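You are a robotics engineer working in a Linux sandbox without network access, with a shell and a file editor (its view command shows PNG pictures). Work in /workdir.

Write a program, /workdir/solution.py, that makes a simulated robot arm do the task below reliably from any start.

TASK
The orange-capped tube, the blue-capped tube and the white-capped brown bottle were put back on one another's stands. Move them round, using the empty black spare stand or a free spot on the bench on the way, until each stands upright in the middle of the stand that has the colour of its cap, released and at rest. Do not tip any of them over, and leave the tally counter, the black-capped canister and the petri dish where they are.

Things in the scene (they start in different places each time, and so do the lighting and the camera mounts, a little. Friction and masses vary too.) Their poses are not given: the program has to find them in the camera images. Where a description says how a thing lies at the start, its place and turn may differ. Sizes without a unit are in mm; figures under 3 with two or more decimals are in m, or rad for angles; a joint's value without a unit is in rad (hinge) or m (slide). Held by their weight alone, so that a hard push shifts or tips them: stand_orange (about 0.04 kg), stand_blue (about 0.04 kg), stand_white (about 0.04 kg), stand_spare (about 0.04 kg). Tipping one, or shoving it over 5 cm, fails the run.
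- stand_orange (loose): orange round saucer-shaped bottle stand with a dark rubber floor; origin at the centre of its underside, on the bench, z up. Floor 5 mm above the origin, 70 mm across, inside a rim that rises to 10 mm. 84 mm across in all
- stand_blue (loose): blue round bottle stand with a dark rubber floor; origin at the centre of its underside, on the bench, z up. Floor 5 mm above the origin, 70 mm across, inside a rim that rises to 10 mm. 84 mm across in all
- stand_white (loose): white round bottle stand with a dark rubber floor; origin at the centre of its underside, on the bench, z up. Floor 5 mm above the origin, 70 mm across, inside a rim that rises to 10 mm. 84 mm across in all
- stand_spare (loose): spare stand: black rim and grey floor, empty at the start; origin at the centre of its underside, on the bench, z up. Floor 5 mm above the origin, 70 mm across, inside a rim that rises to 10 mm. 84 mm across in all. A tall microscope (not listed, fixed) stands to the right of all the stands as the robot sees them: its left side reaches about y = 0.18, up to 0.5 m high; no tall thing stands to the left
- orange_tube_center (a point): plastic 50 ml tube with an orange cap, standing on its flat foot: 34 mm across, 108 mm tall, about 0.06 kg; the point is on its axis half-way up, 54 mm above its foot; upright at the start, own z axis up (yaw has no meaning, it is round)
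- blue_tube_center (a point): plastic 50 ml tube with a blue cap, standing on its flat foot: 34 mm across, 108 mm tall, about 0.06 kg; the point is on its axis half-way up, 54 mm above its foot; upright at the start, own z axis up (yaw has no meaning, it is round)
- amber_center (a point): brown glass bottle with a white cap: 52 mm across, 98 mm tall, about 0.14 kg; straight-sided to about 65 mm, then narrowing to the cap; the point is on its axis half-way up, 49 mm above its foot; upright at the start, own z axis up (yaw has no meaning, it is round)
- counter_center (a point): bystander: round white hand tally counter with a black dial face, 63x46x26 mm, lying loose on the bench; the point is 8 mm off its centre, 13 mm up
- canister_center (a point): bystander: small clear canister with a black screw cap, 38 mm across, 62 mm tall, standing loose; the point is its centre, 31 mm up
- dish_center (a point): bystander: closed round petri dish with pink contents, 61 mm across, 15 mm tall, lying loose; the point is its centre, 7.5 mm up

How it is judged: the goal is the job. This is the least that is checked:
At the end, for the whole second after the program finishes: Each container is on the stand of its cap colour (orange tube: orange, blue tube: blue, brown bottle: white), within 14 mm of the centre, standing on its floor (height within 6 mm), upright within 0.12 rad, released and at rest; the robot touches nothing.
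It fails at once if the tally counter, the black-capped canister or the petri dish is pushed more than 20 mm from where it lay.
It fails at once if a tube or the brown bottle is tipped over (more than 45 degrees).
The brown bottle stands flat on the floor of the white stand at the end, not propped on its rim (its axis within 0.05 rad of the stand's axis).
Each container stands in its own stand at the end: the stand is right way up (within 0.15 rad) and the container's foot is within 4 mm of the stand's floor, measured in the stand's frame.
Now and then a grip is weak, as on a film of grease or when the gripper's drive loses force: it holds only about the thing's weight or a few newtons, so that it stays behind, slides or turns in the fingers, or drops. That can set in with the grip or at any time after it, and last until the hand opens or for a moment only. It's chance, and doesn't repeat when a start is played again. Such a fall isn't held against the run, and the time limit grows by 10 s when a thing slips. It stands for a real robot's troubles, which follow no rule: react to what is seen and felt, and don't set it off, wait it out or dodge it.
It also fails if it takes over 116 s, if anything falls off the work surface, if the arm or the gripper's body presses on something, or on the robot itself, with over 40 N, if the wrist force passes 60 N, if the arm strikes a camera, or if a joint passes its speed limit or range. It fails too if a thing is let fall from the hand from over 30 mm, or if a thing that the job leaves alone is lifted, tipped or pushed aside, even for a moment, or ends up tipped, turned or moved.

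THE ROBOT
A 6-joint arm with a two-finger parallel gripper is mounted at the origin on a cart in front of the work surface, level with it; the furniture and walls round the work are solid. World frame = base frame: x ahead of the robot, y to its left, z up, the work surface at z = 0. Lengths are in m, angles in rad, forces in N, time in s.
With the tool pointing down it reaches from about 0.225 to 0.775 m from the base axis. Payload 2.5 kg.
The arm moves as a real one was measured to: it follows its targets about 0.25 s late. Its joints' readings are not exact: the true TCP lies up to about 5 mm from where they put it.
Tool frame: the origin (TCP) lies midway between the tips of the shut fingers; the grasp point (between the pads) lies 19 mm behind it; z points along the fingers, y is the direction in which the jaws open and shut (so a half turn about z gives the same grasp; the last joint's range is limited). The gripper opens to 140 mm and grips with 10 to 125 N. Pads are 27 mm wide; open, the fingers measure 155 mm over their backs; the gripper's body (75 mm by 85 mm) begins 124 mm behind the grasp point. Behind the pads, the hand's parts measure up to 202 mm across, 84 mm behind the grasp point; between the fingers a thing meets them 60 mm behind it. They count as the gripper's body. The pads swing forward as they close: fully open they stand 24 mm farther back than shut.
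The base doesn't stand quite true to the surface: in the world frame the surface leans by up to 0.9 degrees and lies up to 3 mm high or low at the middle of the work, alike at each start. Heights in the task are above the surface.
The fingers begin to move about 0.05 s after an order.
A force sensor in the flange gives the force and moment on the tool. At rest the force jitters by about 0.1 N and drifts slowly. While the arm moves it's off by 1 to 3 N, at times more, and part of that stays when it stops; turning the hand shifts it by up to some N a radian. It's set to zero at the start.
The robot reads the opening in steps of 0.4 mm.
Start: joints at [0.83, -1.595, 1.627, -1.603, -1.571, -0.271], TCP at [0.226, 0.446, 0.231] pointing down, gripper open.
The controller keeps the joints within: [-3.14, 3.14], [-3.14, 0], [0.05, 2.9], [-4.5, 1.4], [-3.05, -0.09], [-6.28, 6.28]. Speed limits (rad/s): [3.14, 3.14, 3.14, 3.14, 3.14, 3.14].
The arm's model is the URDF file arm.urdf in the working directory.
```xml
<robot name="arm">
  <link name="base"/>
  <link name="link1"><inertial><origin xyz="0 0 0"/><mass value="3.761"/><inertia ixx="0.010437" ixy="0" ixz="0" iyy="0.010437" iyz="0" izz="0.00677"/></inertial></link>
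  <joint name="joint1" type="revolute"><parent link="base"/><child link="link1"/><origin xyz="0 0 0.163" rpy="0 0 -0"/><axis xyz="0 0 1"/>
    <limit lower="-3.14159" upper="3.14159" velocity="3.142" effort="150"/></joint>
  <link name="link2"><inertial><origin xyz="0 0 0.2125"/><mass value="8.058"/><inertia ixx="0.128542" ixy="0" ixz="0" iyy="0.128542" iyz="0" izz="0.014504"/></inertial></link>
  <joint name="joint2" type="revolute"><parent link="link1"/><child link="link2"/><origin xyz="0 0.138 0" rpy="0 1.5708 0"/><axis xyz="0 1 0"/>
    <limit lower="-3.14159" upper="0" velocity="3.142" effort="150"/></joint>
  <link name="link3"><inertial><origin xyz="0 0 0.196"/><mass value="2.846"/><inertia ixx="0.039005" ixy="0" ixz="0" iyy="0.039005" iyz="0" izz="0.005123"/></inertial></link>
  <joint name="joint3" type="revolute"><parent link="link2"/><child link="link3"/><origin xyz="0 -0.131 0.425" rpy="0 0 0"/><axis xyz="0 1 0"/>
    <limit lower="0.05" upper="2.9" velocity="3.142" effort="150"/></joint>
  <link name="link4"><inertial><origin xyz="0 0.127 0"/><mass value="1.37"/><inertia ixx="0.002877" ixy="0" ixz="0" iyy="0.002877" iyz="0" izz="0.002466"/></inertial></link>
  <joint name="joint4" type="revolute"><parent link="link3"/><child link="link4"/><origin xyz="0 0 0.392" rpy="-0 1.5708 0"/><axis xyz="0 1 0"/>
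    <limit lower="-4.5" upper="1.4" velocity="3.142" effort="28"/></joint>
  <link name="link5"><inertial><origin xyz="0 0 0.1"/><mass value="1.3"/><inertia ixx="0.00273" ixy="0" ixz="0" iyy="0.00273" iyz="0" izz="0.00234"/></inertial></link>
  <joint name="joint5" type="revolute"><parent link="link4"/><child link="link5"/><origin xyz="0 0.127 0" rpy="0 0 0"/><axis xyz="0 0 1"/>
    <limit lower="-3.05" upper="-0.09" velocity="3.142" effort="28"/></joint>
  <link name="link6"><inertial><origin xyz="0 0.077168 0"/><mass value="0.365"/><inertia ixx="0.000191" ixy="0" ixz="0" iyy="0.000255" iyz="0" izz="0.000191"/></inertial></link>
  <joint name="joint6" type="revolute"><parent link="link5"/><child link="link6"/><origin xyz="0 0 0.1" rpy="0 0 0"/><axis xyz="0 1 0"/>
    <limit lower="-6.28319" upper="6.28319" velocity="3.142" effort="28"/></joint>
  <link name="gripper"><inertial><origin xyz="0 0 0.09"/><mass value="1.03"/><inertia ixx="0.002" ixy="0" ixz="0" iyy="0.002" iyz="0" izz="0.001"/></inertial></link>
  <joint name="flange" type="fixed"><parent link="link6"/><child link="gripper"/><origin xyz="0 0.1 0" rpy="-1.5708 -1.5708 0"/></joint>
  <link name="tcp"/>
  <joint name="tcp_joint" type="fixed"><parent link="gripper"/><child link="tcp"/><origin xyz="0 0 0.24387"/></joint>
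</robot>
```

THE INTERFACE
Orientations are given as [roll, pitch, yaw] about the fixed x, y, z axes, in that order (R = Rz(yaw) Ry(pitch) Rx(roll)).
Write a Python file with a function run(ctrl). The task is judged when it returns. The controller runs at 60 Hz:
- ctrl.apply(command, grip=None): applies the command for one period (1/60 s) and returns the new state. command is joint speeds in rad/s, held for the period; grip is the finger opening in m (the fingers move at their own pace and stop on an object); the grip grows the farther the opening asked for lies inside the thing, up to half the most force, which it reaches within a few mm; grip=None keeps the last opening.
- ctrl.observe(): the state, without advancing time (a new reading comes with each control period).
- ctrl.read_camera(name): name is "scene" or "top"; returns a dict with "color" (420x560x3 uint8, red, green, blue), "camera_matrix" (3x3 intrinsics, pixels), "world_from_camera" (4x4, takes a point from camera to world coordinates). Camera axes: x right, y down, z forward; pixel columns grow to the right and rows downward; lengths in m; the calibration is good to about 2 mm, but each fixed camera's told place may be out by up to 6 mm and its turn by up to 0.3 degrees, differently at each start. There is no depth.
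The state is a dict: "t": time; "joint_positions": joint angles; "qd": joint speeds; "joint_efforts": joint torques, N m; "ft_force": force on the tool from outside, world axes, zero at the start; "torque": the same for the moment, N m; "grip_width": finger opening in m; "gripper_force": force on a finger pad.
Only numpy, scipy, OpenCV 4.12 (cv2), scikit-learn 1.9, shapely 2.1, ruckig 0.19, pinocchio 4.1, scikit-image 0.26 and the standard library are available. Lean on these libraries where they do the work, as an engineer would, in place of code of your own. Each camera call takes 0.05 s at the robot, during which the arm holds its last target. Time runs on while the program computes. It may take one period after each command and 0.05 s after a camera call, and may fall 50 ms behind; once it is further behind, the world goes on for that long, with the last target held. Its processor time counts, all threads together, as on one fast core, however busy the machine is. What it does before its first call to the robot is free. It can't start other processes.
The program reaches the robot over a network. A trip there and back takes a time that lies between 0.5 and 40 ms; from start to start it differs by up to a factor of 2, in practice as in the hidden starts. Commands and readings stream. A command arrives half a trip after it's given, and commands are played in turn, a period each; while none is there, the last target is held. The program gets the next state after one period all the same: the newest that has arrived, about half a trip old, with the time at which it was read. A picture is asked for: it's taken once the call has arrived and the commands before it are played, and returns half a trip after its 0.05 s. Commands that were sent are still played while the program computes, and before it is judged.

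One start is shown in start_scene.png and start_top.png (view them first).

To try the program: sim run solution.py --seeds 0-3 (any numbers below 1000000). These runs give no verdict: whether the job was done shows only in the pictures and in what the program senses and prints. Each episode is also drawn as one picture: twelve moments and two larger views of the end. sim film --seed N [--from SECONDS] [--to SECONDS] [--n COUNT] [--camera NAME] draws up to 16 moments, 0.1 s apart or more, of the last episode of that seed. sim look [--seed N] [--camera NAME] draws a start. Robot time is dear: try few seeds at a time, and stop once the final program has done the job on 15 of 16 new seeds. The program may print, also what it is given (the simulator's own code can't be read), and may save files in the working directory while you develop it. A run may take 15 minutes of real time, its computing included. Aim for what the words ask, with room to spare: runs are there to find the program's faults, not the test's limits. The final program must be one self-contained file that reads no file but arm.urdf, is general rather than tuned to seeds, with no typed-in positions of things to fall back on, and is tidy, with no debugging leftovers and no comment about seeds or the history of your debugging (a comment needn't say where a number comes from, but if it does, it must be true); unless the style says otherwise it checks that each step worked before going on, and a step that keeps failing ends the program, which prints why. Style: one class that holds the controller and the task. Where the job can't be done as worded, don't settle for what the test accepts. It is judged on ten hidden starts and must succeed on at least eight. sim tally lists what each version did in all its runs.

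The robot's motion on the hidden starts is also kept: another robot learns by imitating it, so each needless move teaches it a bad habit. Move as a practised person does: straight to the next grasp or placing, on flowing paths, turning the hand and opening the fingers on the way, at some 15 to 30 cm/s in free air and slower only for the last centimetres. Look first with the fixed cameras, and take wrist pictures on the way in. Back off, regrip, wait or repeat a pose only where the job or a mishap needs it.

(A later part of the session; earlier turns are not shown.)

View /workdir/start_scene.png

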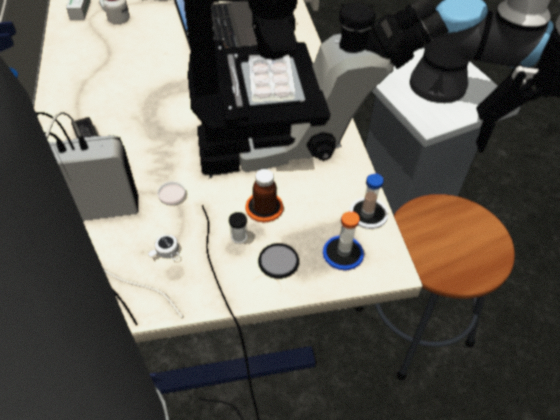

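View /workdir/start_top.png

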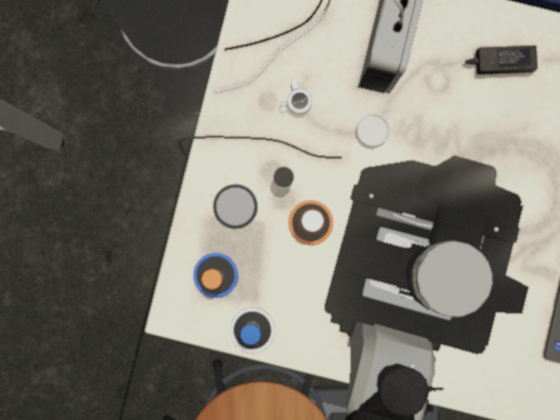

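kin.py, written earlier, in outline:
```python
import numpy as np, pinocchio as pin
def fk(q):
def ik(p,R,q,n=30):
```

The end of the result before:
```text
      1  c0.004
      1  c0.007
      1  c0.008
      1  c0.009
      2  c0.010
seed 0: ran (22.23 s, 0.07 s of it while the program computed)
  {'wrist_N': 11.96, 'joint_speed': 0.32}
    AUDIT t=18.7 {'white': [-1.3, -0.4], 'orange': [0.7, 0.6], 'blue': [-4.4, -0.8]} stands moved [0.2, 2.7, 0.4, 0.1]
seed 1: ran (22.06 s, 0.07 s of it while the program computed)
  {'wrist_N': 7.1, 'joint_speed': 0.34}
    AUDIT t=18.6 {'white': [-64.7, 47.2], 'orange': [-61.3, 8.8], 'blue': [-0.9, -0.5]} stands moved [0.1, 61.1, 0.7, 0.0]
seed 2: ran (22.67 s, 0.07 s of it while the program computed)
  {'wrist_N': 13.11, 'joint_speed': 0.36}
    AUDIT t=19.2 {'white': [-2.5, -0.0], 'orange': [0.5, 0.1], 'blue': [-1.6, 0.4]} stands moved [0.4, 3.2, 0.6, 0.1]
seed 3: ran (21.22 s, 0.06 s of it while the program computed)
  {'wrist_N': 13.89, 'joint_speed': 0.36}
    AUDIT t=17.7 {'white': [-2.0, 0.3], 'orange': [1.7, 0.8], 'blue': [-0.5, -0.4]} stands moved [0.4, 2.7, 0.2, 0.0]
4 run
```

```bash
cd /workdir; cat > tr.py <<'E'
import pickle,sys,numpy as np
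from kin import fk
np.set_printoptions(precision=4,suppress=True,linewidth=200)
L=pickle.load(open(f'logs/s{sys.argv[1]}.pkl','rb'))
if len(sys.argv)==2:
    for e in L['ev']:print('%.2f'%e[0],e[1],e[2])
else:
  for ph,q,g,s in L['steps'][::int(sys.argv[4]) if len(sys.argv)>4 else 3]:
    if float(sys.argv[2])<s['t']<float(sys.argv[3]):print('%.2f'%s['t'],ph,fk(s['joint_positions'])[0],s['ft_force'].round(1),s['torque'].round(2),g and round(g,4),'%.4f %.1f'%(s['grip_width'],s['gripper_force']))
E
python tr.py 1; ls -t pics | head -4; python tr.py 1 10.5 14 2
```

```bash
cd /workdir; sim film --seed 1 --from 10.8 --to 14 --n 16
```

```text
0.00 survey: [0.2264 0.4458 0.2502]
0.05 /survey None [0.2263 0.4458 0.2502]
0.10 reach:orange [0.2264 0.4458 0.2502]
1.77 /reach None [0.4479 0.411  0.0615]
1.77 grasp:orange [0.4479 0.411  0.0615]
2.26 /grasp None [0.4484 0.4103 0.0579]
2.26 carry:orange,spare [0.4484 0.4103 0.0579]
3.51 touch_down: [0.5833 0.4015 0.0689]
4.08 /touch_down None [0.5825 0.4018 0.0581]
4.08 /carry None [0.5825 0.4018 0.0581]
4.08 release: [0.5825 0.4018 0.0581]
4.22 /release None [0.5823 0.4018 0.0578]
4.22 reach:blue [0.5823 0.4018 0.0578]
5.64 /reach None [0.5355 0.2245 0.062 ]
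5.64 grasp:blue [0.5355 0.2245 0.062 ]
6.12 /grasp None [0.5364 0.2241 0.0579]
6.12 carry:blue,blue [0.5364 0.2241 0.0579]
7.79 touch_down: [0.4498 0.4117 0.0694]
8.36 /touch_down None [0.4506 0.4112 0.0581]
8.36 /carry None [0.4506 0.4112 0.0581]
8.36 release: [0.4506 0.4112 0.0581]
8.51 /release None [0.4502 0.4112 0.0578]
8.51 reach:white [0.4502 0.4112 0.0578]
9.92 /reach None [0.4032 0.2809 0.0623]
9.92 grasp:white [0.4032 0.2809 0.0623]
10.35 /grasp None [0.4039 0.2815 0.058 ]
10.35 carry:white,white [0.4039 0.2815 0.058 ]
11.67 touch_down: [0.5383 0.2209 0.0697]
11.97 /touch_down None [0.5379 0.2213 0.0612]
11.97 /carry None [0.5379 0.2213 0.0612]
11.97 release: [0.5379 0.2213 0.0612]
12.12 /release None [0.5375 0.2214 0.061 ]
12.12 reach:orange [0.5375 0.2214 0.061 ]
14.03 /reach None [0.5805 0.4028 0.0615]
14.03 grasp:orange [0.5805 0.4028 0.0615]
14.52 /grasp None [0.581  0.4017 0.0579]
14.52 carry:orange,orange [0.581  0.4017 0.0579]
16.24 touch_down: [0.4018 0.2803 0.0702]
17.39 /touch_down None [0.4025 0.2807 0.0508]
17.39 /carry None [0.4025 0.2807 0.0508]
17.39 release: [0.4025 0.2807 0.0508]
17.54 /release None [0.4024 0.2807 0.0501]
17.54 withdraw: [0.4024 0.2807 0.0501]
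18.56 /withdraw None [0.3845 0.3477 0.1701]
film_33_3.png
film_33_2.png
film_33_1.png
film_33_0.png
10.52 carry:white,white [0.4036 0.2814 0.0595] [ 2.9  6.  -1.8] [1.31 0.17 0.05] None 0.0512 13.2
10.55 carry:white,white [0.4036 0.2814 0.0616] [ 2.2  6.  -2.7] [1.32 0.2  0.03] None 0.0512 12.8
10.58 carry:white,white [0.4035 0.2813 0.0648] [ 2.6  7.2 -2.3] [1.31 0.19 0.02] None 0.0508 12.2
10.62 carry:white,white [0.4036 0.2814 0.069 ] [ 3.   6.5 -2.1] [1.23 0.23 0.  ] None 0.0508 11.2
10.65 carry:white,white [0.4038 0.2813 0.0738] [ 1.7  6.6 -1.1] [ 1.17  0.32 -0.06] None 0.0508 9.9
10.68 carry:white,white [0.4042 0.2813 0.0788] [0.2 5.7 0.5] [ 1.1   0.41 -0.1 ] None 0.0508 8.0
10.77 carry:white,white [0.4078 0.2801 0.0894] [0.4 7.3 0.7] [ 1.05  0.34 -0.07] None 0.0504 0.2
10.80 carry:white,white [0.4099 0.2791 0.0922] [0.4 7.6 0.9] [ 1.01  0.37 -0.1 ] None 0.0504 0.2
10.83 carry:white,white [0.4123 0.278  0.0942] [-0.3  8.3  1.3] [ 1.05  0.46 -0.14] None 0.0504 0.2
10.87 carry:white,white [0.4154 0.2767 0.0954] [-2.   7.4  3. ] [ 0.74  0.76 -0.31] None 0.0504 0.8
10.90 carry:white,white [0.4195 0.2748 0.096 ] [-0.6  7.7  2.5] [ 0.95  0.65 -0.24] None 0.0504 0.5
10.93 carry:white,white [0.4245 0.2725 0.0961] [-0.7  7.5  2.6] [ 0.91  0.71 -0.26] None 0.0504 0.6
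10.97 carry:white,white [0.4307 0.2697 0.0961] [-0.5  7.9  3.3] [ 0.96  0.64 -0.24] None 0.0504 0.5
11.00 carry:white,white [0.4378 0.2665 0.096 ] [-0.3  5.7  1.5] [ 0.97  0.58 -0.2 ] None 0.0504 0.4
11.03 carry:white,white [0.4458 0.263  0.0959] [-0.9  6.4  2.4] [ 0.95  0.53 -0.17] None 0.0504 0.4
11.07 carry:white,white [0.4544 0.2592 0.0958] [-1.3  6.9  2.1] [ 0.93  0.47 -0.13] None 0.0504 0.3
11.10 carry:white,white [0.4634 0.2551 0.0956] [0.1 6.5 1.3] [ 0.93  0.39 -0.09] None 0.0504 0.2
11.13 carry:white,white [0.4726 0.251  0.0955] [0.8 6.9 0.6] [ 0.93  0.35 -0.08] None 0.0504 0.2
11.17 carry:white,white [0.4819 0.2468 0.0954] [1.3 6.3 1. ] [ 0.99  0.32 -0.06] None 0.0504 0.2
11.20 carry:white,white [0.4909 0.2427 0.0953] [1.1 6.6 1.5] [ 0.95  0.27 -0.02] None 0.0504 0.1
11.23 carry:white,white [0.4994 0.2389 0.0953] [1.9 7.2 1.3] [0.95 0.19 0.01] None 0.0504 0.1
11.32 carry:white,white [0.5176 0.2305 0.0951] [2.9 9.  1.4] [0.96 0.06 0.07] None 0.0504 0.0
11.35 carry:white,white [0.5233 0.2278 0.095 ] [3.6 7.5 0.2] [0.94 0.06 0.07] None 0.0504 0.0
11.38 carry:white,white [0.5279 0.2257 0.0949] [3.1 6.4 1.7] [0.95 0.08 0.05] None 0.0504 0.0
11.42 carry:white,white [0.5317 0.2239 0.0945] [3.3 6.3 0.6] [0.9  0.06 0.06] None 0.0504 0.0
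11.45 carry:white,white [0.5347 0.2226 0.0935] [3.  5.5 1.7] [0.85 0.09 0.06] None 0.0504 0.0
11.48 carry:white,white [0.5368 0.2217 0.0914] [2.8 6.1 1.9] [0.88 0.07 0.06] None 0.0504 0.0
11.52 carry:white,white [0.538  0.2212 0.0882] [2.9 5.5 1.8] [0.88 0.12 0.04] None 0.0504 0.0
11.55 carry:white,white [0.5386 0.2209 0.0843] [2.3 6.2 2.6] [0.96 0.14 0.03] None 0.0504 0.0
11.58 carry:white,white [0.5388 0.2209 0.0798] [2.  6.9 1.1] [1.   0.19 0.01] None 0.0504 0.0
11.62 carry:white,white [0.5387 0.2209 0.0753] [ 0.5  6.1 -0.2] [ 1.05  0.23 -0.  ] None 0.0504 0.0
11.65 carry:white,white [0.5384 0.2209 0.0713] [3.5 4.5 2.1] [ 0.67 -0.07  0.12] None 0.0504 0.0
11.68 touch_down: [0.5382 0.221  0.0682] [ 1.   5.5 -1. ] [ 1.11  0.27 -0.01] None 0.0504 0.0
11.72 touch_down: [0.5379 0.221  0.0659] [ 1.9  5.6 -0.1] [ 1.1   0.26 -0.02] None 0.0504 0.0
11.75 touch_down: [0.5379 0.2211 0.0645] [2.2 6.9 0.2] [ 1.06  0.23 -0.01] None 0.0504 0.0
11.78 touch_down: [0.5378 0.2212 0.0635] [ 2.1  6.6 -0.1] [ 1.04  0.24 -0.01] None 0.0504 0.0
11.82 touch_down: [0.5377 0.2212 0.0629] [1.7 6.5 0.5] [ 1.04  0.24 -0.02] None 0.0504 0.0
11.85 touch_down: [0.5377 0.2213 0.0623] [2.1 5.1 2.6] [0.7  0.13 0.05] None 0.0504 0.0
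11.88 touch_down: [0.5377 0.2213 0.0619] [2.5 5.5 3.2] [0.47 0.09 0.11] None 0.0504 0.0
11.92 touch_down: [0.5378 0.2212 0.0616] [2.9 4.8 5.5] [0.   0.02 0.2 ] None 0.0504 0.0
11.95 touch_down: [0.5379 0.2212 0.0613] [3.3 4.  6.3] [-0.16 -0.    0.22] None 0.0504 0.0
11.98 release: [0.5377 0.2213 0.0609] [2.6 5.4 0.7] [0.91 0.18 0.04] 0.082 0.0504 0.0
12.02 release: [0.5376 0.2214 0.0607] [2.6 5.6 0.9] [0.92 0.16 0.02] 0.082 0.0504 0.0
12.05 release: [0.5375 0.2214 0.0608] [2.2 5.5 1.3] [0.87 0.17 0.03] 0.082 0.0566 0.0
12.08 release: [0.5375 0.2214 0.0609] [2.4 5.5 0.9] [0.9  0.19 0.03] 0.082 0.0648 0.0
12.12 release: [0.5375 0.2214 0.061 ] [2.5 6.  1.2] [0.95 0.16 0.01] 0.082 0.0729 0.0
12.15 reach:orange [0.5375 0.2214 0.0611] [2.  6.3 0.7] [1.   0.2  0.01] 0.082 0.0803 0.0
12.18 reach:orange [0.5375 0.2215 0.0612] [2.3 6.  0.7] [0.98 0.15 0.03] 0.082 0.0819 0.0
12.22 reach:orange [0.5374 0.2215 0.0614] [2.8 6.3 0.7] [1.   0.14 0.03] 0.082 0.0819 0.0
12.25 reach:orange [0.5374 0.2214 0.0617] [2.5 6.4 0.2] [1.02 0.15 0.03] 0.082 0.0819 0.0
12.28 reach:orange [0.5373 0.2214 0.0626] [ 2.2  6.2 -0.4] [1.05 0.17 0.02] 0.082 0.0819 0.0
12.32 reach:orange [0.5372 0.2214 0.0642] [ 2.3  5.8 -1.1] [1.05 0.18 0.04] 0.082 0.0819 0.0
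12.35 reach:orange [0.5371 0.2214 0.067 ] [ 2.6  5.9 -1.7] [ 1.11  0.24 -0.01] 0.082 0.0819 0.0
12.38 reach:orange [0.5371 0.2213 0.071 ] [ 2.4  6.2 -2. ] [ 1.12  0.25 -0.01] 0.082 0.0819 0.0
12.42 reach:orange [0.5371 0.2213 0.0763] [1.2 6.  0.4] [ 1.12  0.25 -0.01] 0.082 0.0819 0.0
12.45 reach:orange [0.5372 0.2214 0.0827] [ 2.3  6.9 -0.4] [ 1.1   0.24 -0.01] 0.082 0.0819 0.0
12.48 reach:orange [0.5372 0.2214 0.0902] [ 0.6  7.1 -0.2] [ 1.09  0.26 -0.02] 0.082 0.0819 0.0
12.52 reach:orange [0.5374 0.2215 0.0985] [0.7 6.9 2.3] [ 1.04  0.23 -0.02] 0.082 0.0819 0.0
12.55 reach:orange [0.5375 0.2216 0.1072] [3.  6.4 1.8] [ 1.    0.23 -0.02] 0.082 0.0819 0.0
12.58 reach:orange [0.5376 0.222  0.116 ] [2.6 7.2 0.4] [ 0.95  0.22 -0.02] 0.082 0.0819 0.0
12.62 reach:orange [0.5379 0.2227 0.1247] [2.6 6.2 1.9] [ 0.9   0.23 -0.02] 0.082 0.0819 0.0
12.65 reach:orange [0.5381 0.224  0.1328] [2.  6.  2.7] [ 0.87  0.22 -0.02] 0.082 0.0819 0.0
12.68 reach:orange [0.5385 0.2257 0.1401] [1.3 5.3 2.7] [ 0.8   0.21 -0.02] 0.082 0.0819 0.0
12.72 reach:orange [0.539  0.2282 0.1463] [0.6 4.2 3.5] [ 0.77  0.22 -0.02] 0.082 0.0819 0.0
12.75 reach:orange [0.5396 0.2313 0.1512] [0.3 4.3 3. ] [ 0.76  0.23 -0.03] 0.082 0.0819 0.0
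12.78 reach:orange [0.5402 0.2353 0.1548] [1.  5.  2.2] [ 0.8   0.23 -0.03] 0.082 0.0819 0.0
12.82 reach:orange [0.5411 0.2401 0.1573] [2.6 5.3 2. ] [ 0.81  0.2  -0.05] 0.082 0.0819 0.0
12.85 reach:orange [0.542  0.2457 0.1588] [2.1 6.  1.6] [ 0.84  0.22 -0.05] 0.082 0.0819 0.0
12.88 reach:orange [0.5431 0.2521 0.1596] [2.4 5.  1.1] [ 0.85  0.24 -0.04] 0.082 0.0819 0.0
12.92 reach:orange [0.5443 0.2593 0.16  ] [2.6 5.6 2.3] [ 0.88  0.25 -0.03] 0.082 0.0819 0.0
12.95 reach:orange [0.5456 0.2672 0.1603] [2.3 5.8 2.4] [ 0.9   0.24 -0.03] 0.082 0.0819 0.0
12.98 reach:orange [0.5471 0.2757 0.1604] [2.7 3.5 1.3] [ 0.9   0.23 -0.03] 0.082 0.0819 0.0
13.02 reach:orange [0.5487 0.2848 0.1604] [0.8 4.7 1.2] [ 0.95  0.24 -0.03] 0.082 0.0819 0.0
13.05 reach:orange [0.5504 0.2944 0.1605] [0.9 6.7 1.4] [ 0.95  0.25 -0.02] 0.082 0.0819 0.0
13.08 reach:orange [0.5521 0.3043 0.1604] [1.3 7.7 0.4] [ 0.99  0.22 -0.02] 0.082 0.0819 0.0
13.12 reach:orange [0.5539 0.3145 0.1605] [1.7 7.6 1.6] [ 0.99  0.24 -0.01] 0.082 0.0819 0.0
13.15 reach:orange [0.5557 0.3249 0.1604] [1.4 7.6 2.1] [ 1.01  0.22 -0.01] 0.082 0.0819 0.0
13.18 reach:orange [0.5575 0.3352 0.1604] [2.  7.7 1.4] [ 1.03  0.23 -0.01] 0.082 0.0819 0.0
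13.22 reach:orange [0.5593 0.3455 0.1604] [3.9 5.9 2.1] [1.05 0.23 0.01] 0.082 0.0819 0.0
13.25 reach:orange [0.561  0.3555 0.1604] [3.8 8.5 1.5] [ 1.08  0.21 -0.01] 0.082 0.0819 0.0
13.28 reach:orange [0.5627 0.3652 0.1603] [3.1 8.3 0.7] [1.06 0.22 0.01] 0.082 0.0819 0.0
13.32 reach:orange [0.5643 0.3746 0.1603] [3.3 8.6 0.6] [1.11 0.21 0.02] 0.082 0.0819 0.0
13.35 reach:orange [0.5657 0.3833 0.1602] [3.  6.8 0.4] [1.11 0.21 0.02] 0.082 0.0819 0.0
13.38 reach:orange [0.5671 0.3914 0.1601] [1.6 8.1 0.2] [1.11 0.2  0.02] 0.082 0.0819 0.0
13.42 reach:orange [0.5684 0.3988 0.1598] [1.5 6.8 0.7] [1.12 0.19 0.01] 0.082 0.0819 0.0
13.45 reach:orange [0.5696 0.4053 0.1591] [1.4 6.4 2.4] [1.13 0.19 0.02] 0.082 0.0819 0.0
13.48 reach:orange [0.5707 0.4108 0.1575] [1.  7.  2.2] [1.09 0.19 0.03] 0.082 0.0819 0.0
13.52 reach:orange [0.5717 0.4151 0.1549] [1.9 7.9 2. ] [1.09 0.19 0.01] 0.082 0.0819 0.0
13.60 reach:orange [0.5741 0.4209 0.1432] [1.7 6.8 1.8] [1.11 0.19 0.01] 0.082 0.0819 0.0
13.63 reach:orange [0.5749 0.4213 0.1372] [2.4 6.5 0.5] [1.11 0.2  0.02] 0.082 0.0819 0.0
13.67 reach:orange [0.5756 0.4212 0.131 ] [3.4 7.7 0.9] [ 1.12  0.22 -0.01] 0.082 0.0819 0.0
13.70 reach:orange [0.5763 0.4207 0.1247] [ 1.6  7.  -0.1] [1.07 0.21 0.  ] 0.082 0.0819 0.0
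13.73 reach:orange [0.5769 0.4195 0.118 ] [2.  7.6 1.7] [ 1.05  0.21 -0.  ] 0.082 0.0819 0.0
13.77 reach:orange [0.5776 0.4178 0.1107] [3.3 6.8 1. ] [ 1.04  0.21 -0.02] 0.082 0.0819 0.0
13.80 reach:orange [0.5781 0.4157 0.1029] [2.7 5.3 0.8] [ 1.03  0.2  -0.01] 0.082 0.0819 0.0
13.83 reach:orange [0.5787 0.4133 0.0951] [ 2.9  6.2 -0.5] [ 1.04  0.21 -0.  ] 0.082 0.0819 0.0
13.87 reach:orange [0.5791 0.411  0.0874] [ 2.9  6.6 -0.3] [ 1.05  0.23 -0.  ] 0.082 0.0819 0.0
13.90 reach:orange [0.5795 0.4088 0.0803] [ 2.4  6.4 -0.1] [1.06 0.23 0.  ] 0.082 0.0819 0.0
13.93 reach:orange [0.5798 0.4068 0.074 ] [ 1.8  6.7 -0.2] [ 1.06  0.24 -0.  ] 0.082 0.0819 0.0
13.97 reach:orange [0.5801 0.4051 0.0687] [ 1.5  7.2 -0.4] [ 1.09  0.24 -0.01] 0.082 0.0819 0.0
```

```text
picture: /workdir/pics/part_0_1.png
```

View /workdir/pics/film_33_1.png

```bash
cd /workdir; python tr.py 1 9.9 10.6 1; python tr.py 0 1.7 4.3 3; for s in 0 2 3; do python tr.py $s | grep -e /touch -e /grasp; done
```

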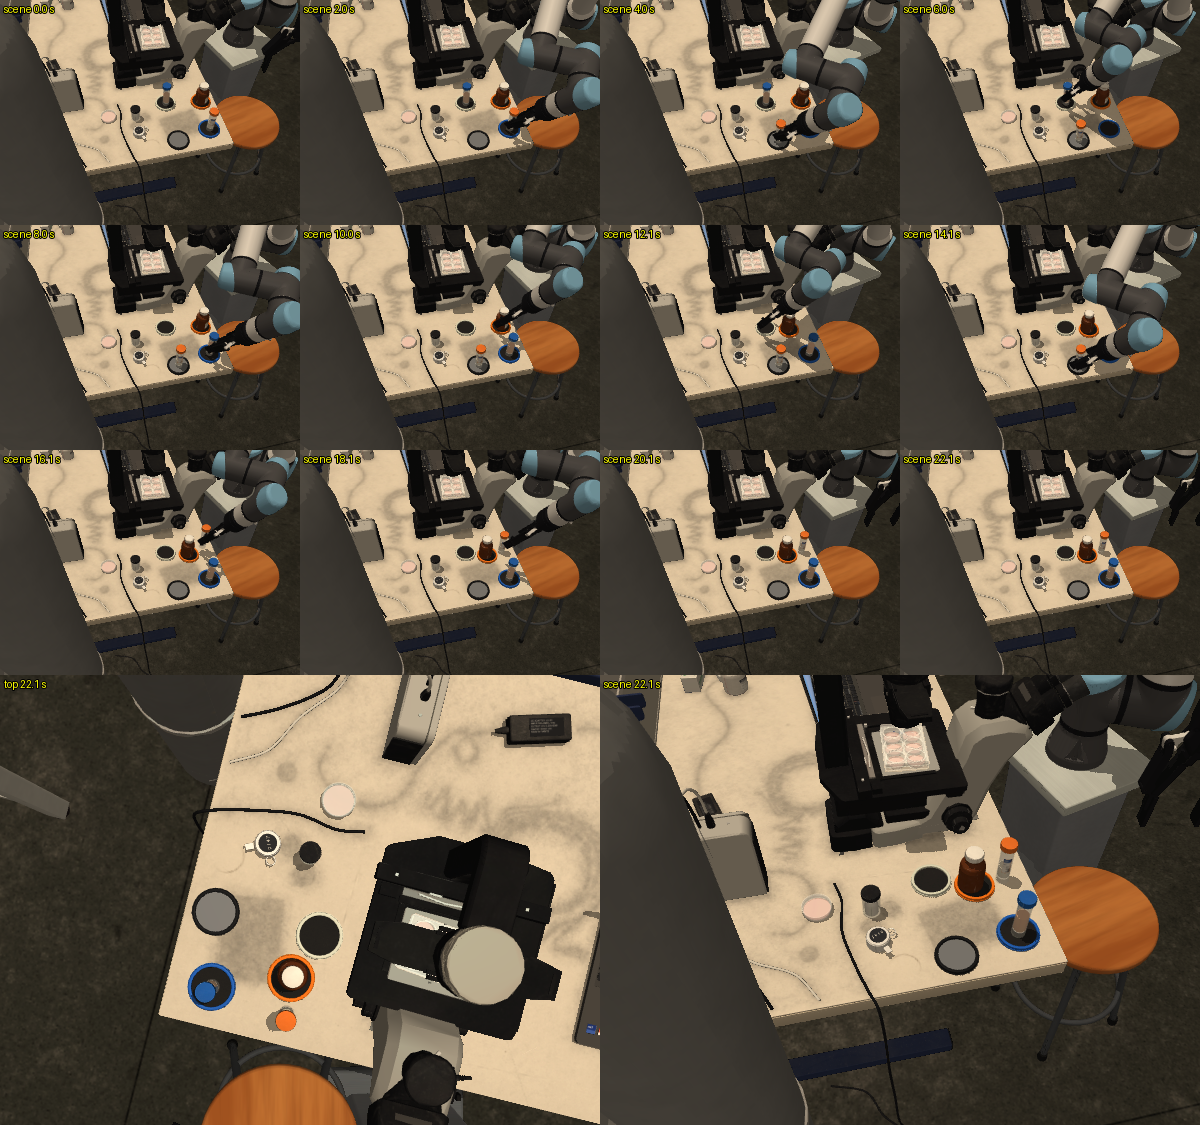

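```text
9.92 reach:white [0.4032 0.2809 0.0623] [ 1.4  6.7 -0.7] [ 1.13  0.25 -0.01] 0.082 0.0819 0.0
9.93 grasp:white [0.4032 0.2809 0.0611] [ 2.2  6.8 -0.6] [ 1.12  0.25 -0.02] 0.077 0.0819 0.0
9.95 grasp:white [0.4033 0.2809 0.0602] [ 1.7  6.3 -0.8] [1.08 0.24 0.  ] 0.0728 0.0819 0.0
9.97 grasp:white [0.4034 0.281  0.0595] [ 1.6  6.3 -1. ] [ 1.08  0.23 -0.01] 0.0692 0.0819 0.0
9.98 grasp:white [0.4034 0.2811 0.059 ] [ 1.9  6.7 -0.4] [ 1.05  0.24 -0.  ] 0.066 0.0795 0.0
10.00 grasp:white [0.4034 0.2811 0.0585] [ 2.2  6.6 -0.3] [1.06 0.24 0.01] 0.0633 0.0760 0.0
10.02 grasp:white [0.4035 0.2812 0.0583] [ 1.9  6.8 -0.2] [ 1.04  0.24 -0.  ] 0.061 0.0722 0.0
10.03 grasp:white [0.4035 0.2812 0.0581] [2.1 6.3 0.3] [ 1.04  0.23 -0.01] 0.0589 0.0683 0.0
10.05 grasp:white [0.4036 0.2812 0.0579] [2.2 6.7 1. ] [ 1.05  0.22 -0.02] 0.0571 0.0652 0.0
10.07 grasp:white [0.4036 0.2813 0.0578] [2.2 6.6 0.4] [ 1.02  0.21 -0.01] 0.0556 0.0625 0.0
10.08 grasp:white [0.4037 0.2813 0.0578] [2.5 6.3 1. ] [ 1.03  0.22 -0.03] 0.0542 0.0601 0.0
10.10 grasp:white [0.4037 0.2813 0.0577] [1.9 6.5 0.5] [ 1.02  0.23 -0.01] 0.0531 0.0582 0.0
10.12 grasp:white [0.4037 0.2814 0.0577] [2.  6.2 0.6] [ 1.02  0.22 -0.02] 0.0521 0.0563 0.0
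10.13 grasp:white [0.4037 0.2814 0.0577] [1.8 6.3 1.1] [1.02 0.21 0.  ] 0.0512 0.0551 0.0
10.15 grasp:white [0.4038 0.2814 0.0577] [3.4 6.8 2.3] [ 0.95 -0.04  0.12] 0.0506 0.0535 0.2
10.17 grasp:white [0.4038 0.2814 0.0578] [2.4 6.7 2.1] [1.01 0.09 0.05] None 0.0528 0.1
10.18 grasp:white [0.4039 0.2815 0.0578] [1.3 7.  4.4] [ 0.61  0.14 -0.05] None 0.0516 4.3
10.20 grasp:white [0.4039 0.2815 0.0579] [1.1 7.  6.5] [ 0.43  0.39 -0.23] None 0.0512 12.5
10.22 grasp:white [0.4039 0.2815 0.058 ] [1.5 6.7 3.3] [ 0.68  0.37 -0.18] None 0.0512 14.3
10.23 grasp:white [0.4039 0.2815 0.058 ] [1.6 6.4 3.1] [ 0.73  0.25 -0.1 ] None 0.0512 14.7
10.25 grasp:white [0.4039 0.2815 0.058 ] [1.9 6.3 2.5] [ 0.78  0.19 -0.08] None 0.0512 14.7
10.37 carry:white,white [0.4039 0.2815 0.058 ] [2.1 6.3 1.3] [ 0.93  0.12 -0.01] None 0.0512 14.7
10.38 carry:white,white [0.4039 0.2815 0.058 ] [2.5 6.3 1.4] [0.94 0.12 0.01] None 0.0512 14.7
10.40 carry:white,white [0.4039 0.2815 0.058 ] [2.5 6.7 1.3] [0.96 0.1  0.02] None 0.0512 14.7
10.42 carry:white,white [0.4039 0.2815 0.058 ] [2.6 6.7 1. ] [0.99 0.09 0.03] None 0.0512 14.7
10.43 carry:white,white [0.4039 0.2815 0.058 ] [2.8 6.4 1. ] [1.08 0.06 0.04] None 0.0512 14.7
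10.45 carry:white,white [0.4039 0.2815 0.0581] [ 2.8  6.7 -0.2] [1.26 0.14 0.05] None 0.0512 14.6
10.47 carry:white,white [0.4038 0.2815 0.0582] [ 2.4  6.4 -1.8] [ 1.38  0.31 -0.02] None 0.0512 14.6
10.48 carry:white,white [0.4037 0.2815 0.0584] [4.  6.4 0.5] [ 1.1  -0.14  0.17] None 0.0512 13.2
10.50 carry:white,white [0.4037 0.2814 0.0588] [ 2.6  6.2 -1.3] [ 1.22  0.24 -0.01] None 0.0512 13.3
10.52 carry:white,white [0.4036 0.2814 0.0595] [ 2.9  6.  -1.8] [1.31 0.17 0.05] None 0.0512 13.2
10.53 carry:white,white [0.4036 0.2814 0.0604] [ 2.3  6.5 -2.6] [1.33 0.19 0.03] None 0.0512 13.1
10.55 carry:white,white [0.4036 0.2814 0.0616] [ 2.2  6.  -2.7] [1.32 0.2  0.03] None 0.0512 12.8
10.57 carry:white,white [0.4036 0.2813 0.0631] [ 2.1  6.8 -3. ] [1.31 0.19 0.04] None 0.0512 12.5
10.58 carry:white,white [0.4035 0.2813 0.0648] [ 2.6  7.2 -2.3] [1.31 0.19 0.02] None 0.0508 12.2
1.73 reach:orange [0.4659 0.3135 0.1194] [-5.5 -1.2 -4.3] [ 0.91  0.37 -0.06] 0.082 0.0819 0.0
1.77 reach:orange [0.468  0.3096 0.1083] [-6.3 -1.  -4.2] [ 0.9   0.37 -0.07] 0.082 0.0819 0.0
1.82 reach:orange [0.4693 0.3058 0.0967] [-5.7 -2.4 -3.9] [ 0.92  0.38 -0.06] 0.082 0.0819 0.0
1.88 reach:orange [0.4699 0.3023 0.0853] [-5.8 -2.7 -5.1] [ 0.96  0.41 -0.07] 0.082 0.0819 0.0
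1.93 reach:orange [0.4701 0.2992 0.0753] [-4.6 -2.3 -5.7] [ 0.98  0.43 -0.08] 0.082 0.0819 0.0
1.98 reach:orange [0.4702 0.2969 0.0676] [-6.1 -3.5 -5.6] [ 0.98  0.44 -0.09] 0.082 0.0819 0.0
2.02 reach:orange [0.4703 0.2953 0.0622] [-6.  -2.2 -6.3] [ 1.    0.43 -0.11] 0.082 0.0819 0.0
2.08 grasp:orange [0.4704 0.2945 0.0593] [-6.3 -3.  -5.8] [ 0.96  0.43 -0.1 ] 0.0623 0.0819 0.0
2.12 grasp:orange [0.4706 0.2943 0.0582] [-6.9 -2.6 -5.4] [ 0.94  0.44 -0.09] 0.0496 0.0722 0.0
2.17 grasp:orange [0.4706 0.2942 0.0578] [-6.7 -2.4 -5.2] [ 0.95  0.42 -0.07] 0.0413 0.0598 0.0
2.23 grasp:orange [0.4707 0.2943 0.0577] [-6.7 -2.1 -4.8] [ 0.94  0.43 -0.1 ] 0.0359 0.0473 0.0
2.27 grasp:orange [0.4707 0.2943 0.0577] [-6.7 -1.8 -4.8] [ 0.93  0.43 -0.1 ] 0.0324 0.0369 0.0
2.33 grasp:orange [0.4707 0.2944 0.0578] [-6.6 -2.4 -4.9] [ 0.95  0.44 -0.1 ] None 0.0330 0.0
2.38 grasp:orange [0.4707 0.2944 0.0579] [-6.3 -2.4 -5.2] [ 0.99  0.35 -0.04] None 0.0314 15.2
2.52 carry:orange,spare [0.4706 0.2945 0.0579] [-6.6 -2.5 -5.6] [ 1.05  0.46 -0.09] None 0.0314 15.5
2.58 carry:orange,spare [0.4706 0.2945 0.0579] [-6.4 -2.5 -5.6] [ 1.05  0.46 -0.09] None 0.0314 15.5
2.62 carry:orange,spare [0.4706 0.2944 0.0581] [-6.2 -2.8 -6.3] [ 1.1   0.46 -0.08] None 0.0314 15.5
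2.67 carry:orange,spare [0.4704 0.2944 0.0595] [-6.2 -2.  -7.1] [ 1.15  0.48 -0.09] None 0.0314 15.5
2.73 carry:orange,spare [0.4704 0.2943 0.063 ] [-6.2 -2.2 -8.4] [ 1.14  0.49 -0.1 ] None 0.0314 15.5
2.77 carry:orange,spare [0.4704 0.2944 0.0689] [-5.8 -2.2 -7.8] [ 1.11  0.47 -0.09] None 0.0314 15.5
2.83 carry:orange,spare [0.4705 0.2947 0.0763] [-6.5 -2.9 -5. ] [ 0.94  0.43 -0.09] None 0.0314 15.5
2.92 carry:orange,spare [0.4702 0.2997 0.0894] [-4.7 -3.2 -4.8] [ 0.91  0.4  -0.08] None 0.0314 15.5
2.98 carry:orange,spare [0.4696 0.304  0.0934] [-5.9 -3.7 -4.2] [ 0.84  0.4  -0.09] None 0.0314 15.5
3.02 carry:orange,spare [0.4688 0.3097 0.0954] [-5.9 -5.5 -3.4] [ 0.77  0.39 -0.09] None 0.0314 15.5
3.08 carry:orange,spare [0.4676 0.3179 0.0961] [-5.7 -3.4 -4.2] [ 0.8   0.42 -0.1 ] None 0.0314 15.5
3.12 carry:orange,spare [0.466  0.3288 0.0961] [-6.  -4.2 -5.8] [ 0.83  0.42 -0.07] None 0.0314 15.5
3.17 carry:orange,spare [0.4643 0.3418 0.096 ] [-6.7 -3.9 -5.9] [ 0.93  0.45 -0.09] None 0.0314 15.5
3.23 carry:orange,spare [0.4624 0.3562 0.0958] [-6.2 -4.7 -4.2] [ 0.98  0.45 -0.09] None 0.0314 15.5
3.27 carry:orange,spare [0.4604 0.3708 0.0956] [-6.  -2.3 -4.2] [ 1.08  0.46 -0.09] None 0.0314 15.5
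3.38 carry:orange,spare [0.4568 0.3968 0.0953] [-7.  -2.2 -5.6] [ 1.22  0.47 -0.06] None 0.0314 15.5
3.42 carry:orange,spare [0.4553 0.4065 0.0951] [-7.  -1.9 -4.6] [ 1.19  0.48 -0.07] None 0.0314 15.5
3.48 carry:orange,spare [0.4542 0.4137 0.0944] [-6.6 -1.1 -4.2] [ 1.14  0.48 -0.09] None 0.0314 15.5
3.52 carry:orange,spare [0.4536 0.4187 0.0921] [-5.7 -1.1 -4.4] [ 1.12  0.44 -0.08] None 0.0314 15.5
3.58 carry:orange,spare [0.4532 0.4212 0.0874] [-6.4 -2.  -4.1] [ 1.09  0.46 -0.09] None 0.0314 15.5
3.62 carry:orange,spare [0.4531 0.422  0.0811] [-6.8 -2.9 -5.9] [ 1.05  0.44 -0.09] None 0.0314 15.5
3.67 carry:orange,spare [0.453  0.4219 0.0743] [-7.2 -2.3 -5.6] [ 1.11  0.48 -0.1 ] None 0.0314 15.5
3.73 carry:orange,spare [0.4529 0.4215 0.0688] [-7.2 -2.9 -6.4] [ 1.13  0.46 -0.09] None 0.0314 15.5
3.77 touch_down: [0.4529 0.4211 0.0654] [-6.3 -3.2 -5.7] [ 1.09  0.48 -0.09] None 0.0314 15.5
3.83 touch_down: [0.453  0.421  0.0637] [-6.1 -3.  -5. ] [ 1.06  0.43 -0.09] None 0.0314 15.5
3.88 touch_down: [0.4531 0.4208 0.0627] [-6.1 -2.9 -4.9] [ 1.03  0.47 -0.1 ] None 0.0314 15.5
3.92 touch_down: [0.4532 0.4207 0.0619] [-6.7 -2.5 -5.1] [ 1.02  0.46 -0.1 ] None 0.0314 15.5
3.98 touch_down: [0.4532 0.4206 0.0613] [-6.4 -2.7 -4.7] [ 1.04  0.45 -0.11] None 0.0314 15.5
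4.03 touch_down: [0.4532 0.4205 0.0607] [-6.7 -2.  -4.7] [ 1.05  0.45 -0.09] None 0.0314 15.5
4.08 touch_down: [0.4532 0.4205 0.0601] [-6.5 -2.2 -4.5] [ 1.04  0.45 -0.1 ] None 0.0314 15.5
4.12 touch_down: [0.4533 0.4205 0.0595] [-6.4 -2.7 -4.8] [ 1.02  0.44 -0.1 ] None 0.0314 15.5
4.17 touch_down: [0.4533 0.4204 0.0589] [-6.4 -2.3 -4.7] [ 1.04  0.43 -0.09] None 0.0314 15.5
4.22 touch_down: [0.4534 0.4204 0.0585] [-6.3 -2.4  1.8] [ 0.08  0.35 -0.15] None 0.0314 15.2
4.28 touch_down: [0.4536 0.4204 0.0583] [-7.2 -2.1  6.4] [-0.68  0.49 -0.3 ] None 0.0314 14.8
2.51 /grasp None [0.4706 0.2945 0.0579]
4.28 /touch_down None [0.4536 0.4204 0.0583]
6.53 /grasp None [0.6152 0.3492 0.0579]
8.65 /touch_down None [0.4697 0.2961 0.056 ]
10.72 /grasp None [0.6131 0.2355 0.0581]
12.43 /touch_down None [0.6172 0.3517 0.0587]
14.89 /grasp None [0.4521 0.42   0.0579]
17.62 /touch_down None [0.6177 0.2393 0.0571]
2.26 /grasp None [0.4454 0.4188 0.0579]
4.22 /touch_down None [0.3957 0.2966 0.0562]
6.58 /grasp None [0.5787 0.4016 0.0579]
8.50 /touch_down None [0.4452 0.4147 0.0569]
10.92 /grasp None [0.647  0.2555 0.0581]
12.88 /touch_down None [0.5787 0.4065 0.0585]
15.43 /grasp None [0.3945 0.2961 0.0579]
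18.06 /touch_down None [0.6474 0.2575 0.0587]
2.26 /grasp None [0.4551 0.3998 0.0579]
4.17 /touch_down None [0.3928 0.2901 0.0564]
6.54 /grasp None [0.5792 0.3977 0.0579]
8.39 /touch_down None [0.4585 0.4003 0.0569]
10.38 /grasp None [0.4946 0.2513 0.058 ]
12.32 /touch_down None [0.5803 0.3995 0.0593]
14.85 /grasp None [0.3929 0.2904 0.0579]
16.62 /touch_down None [0.4969 0.2498 0.0578]
```

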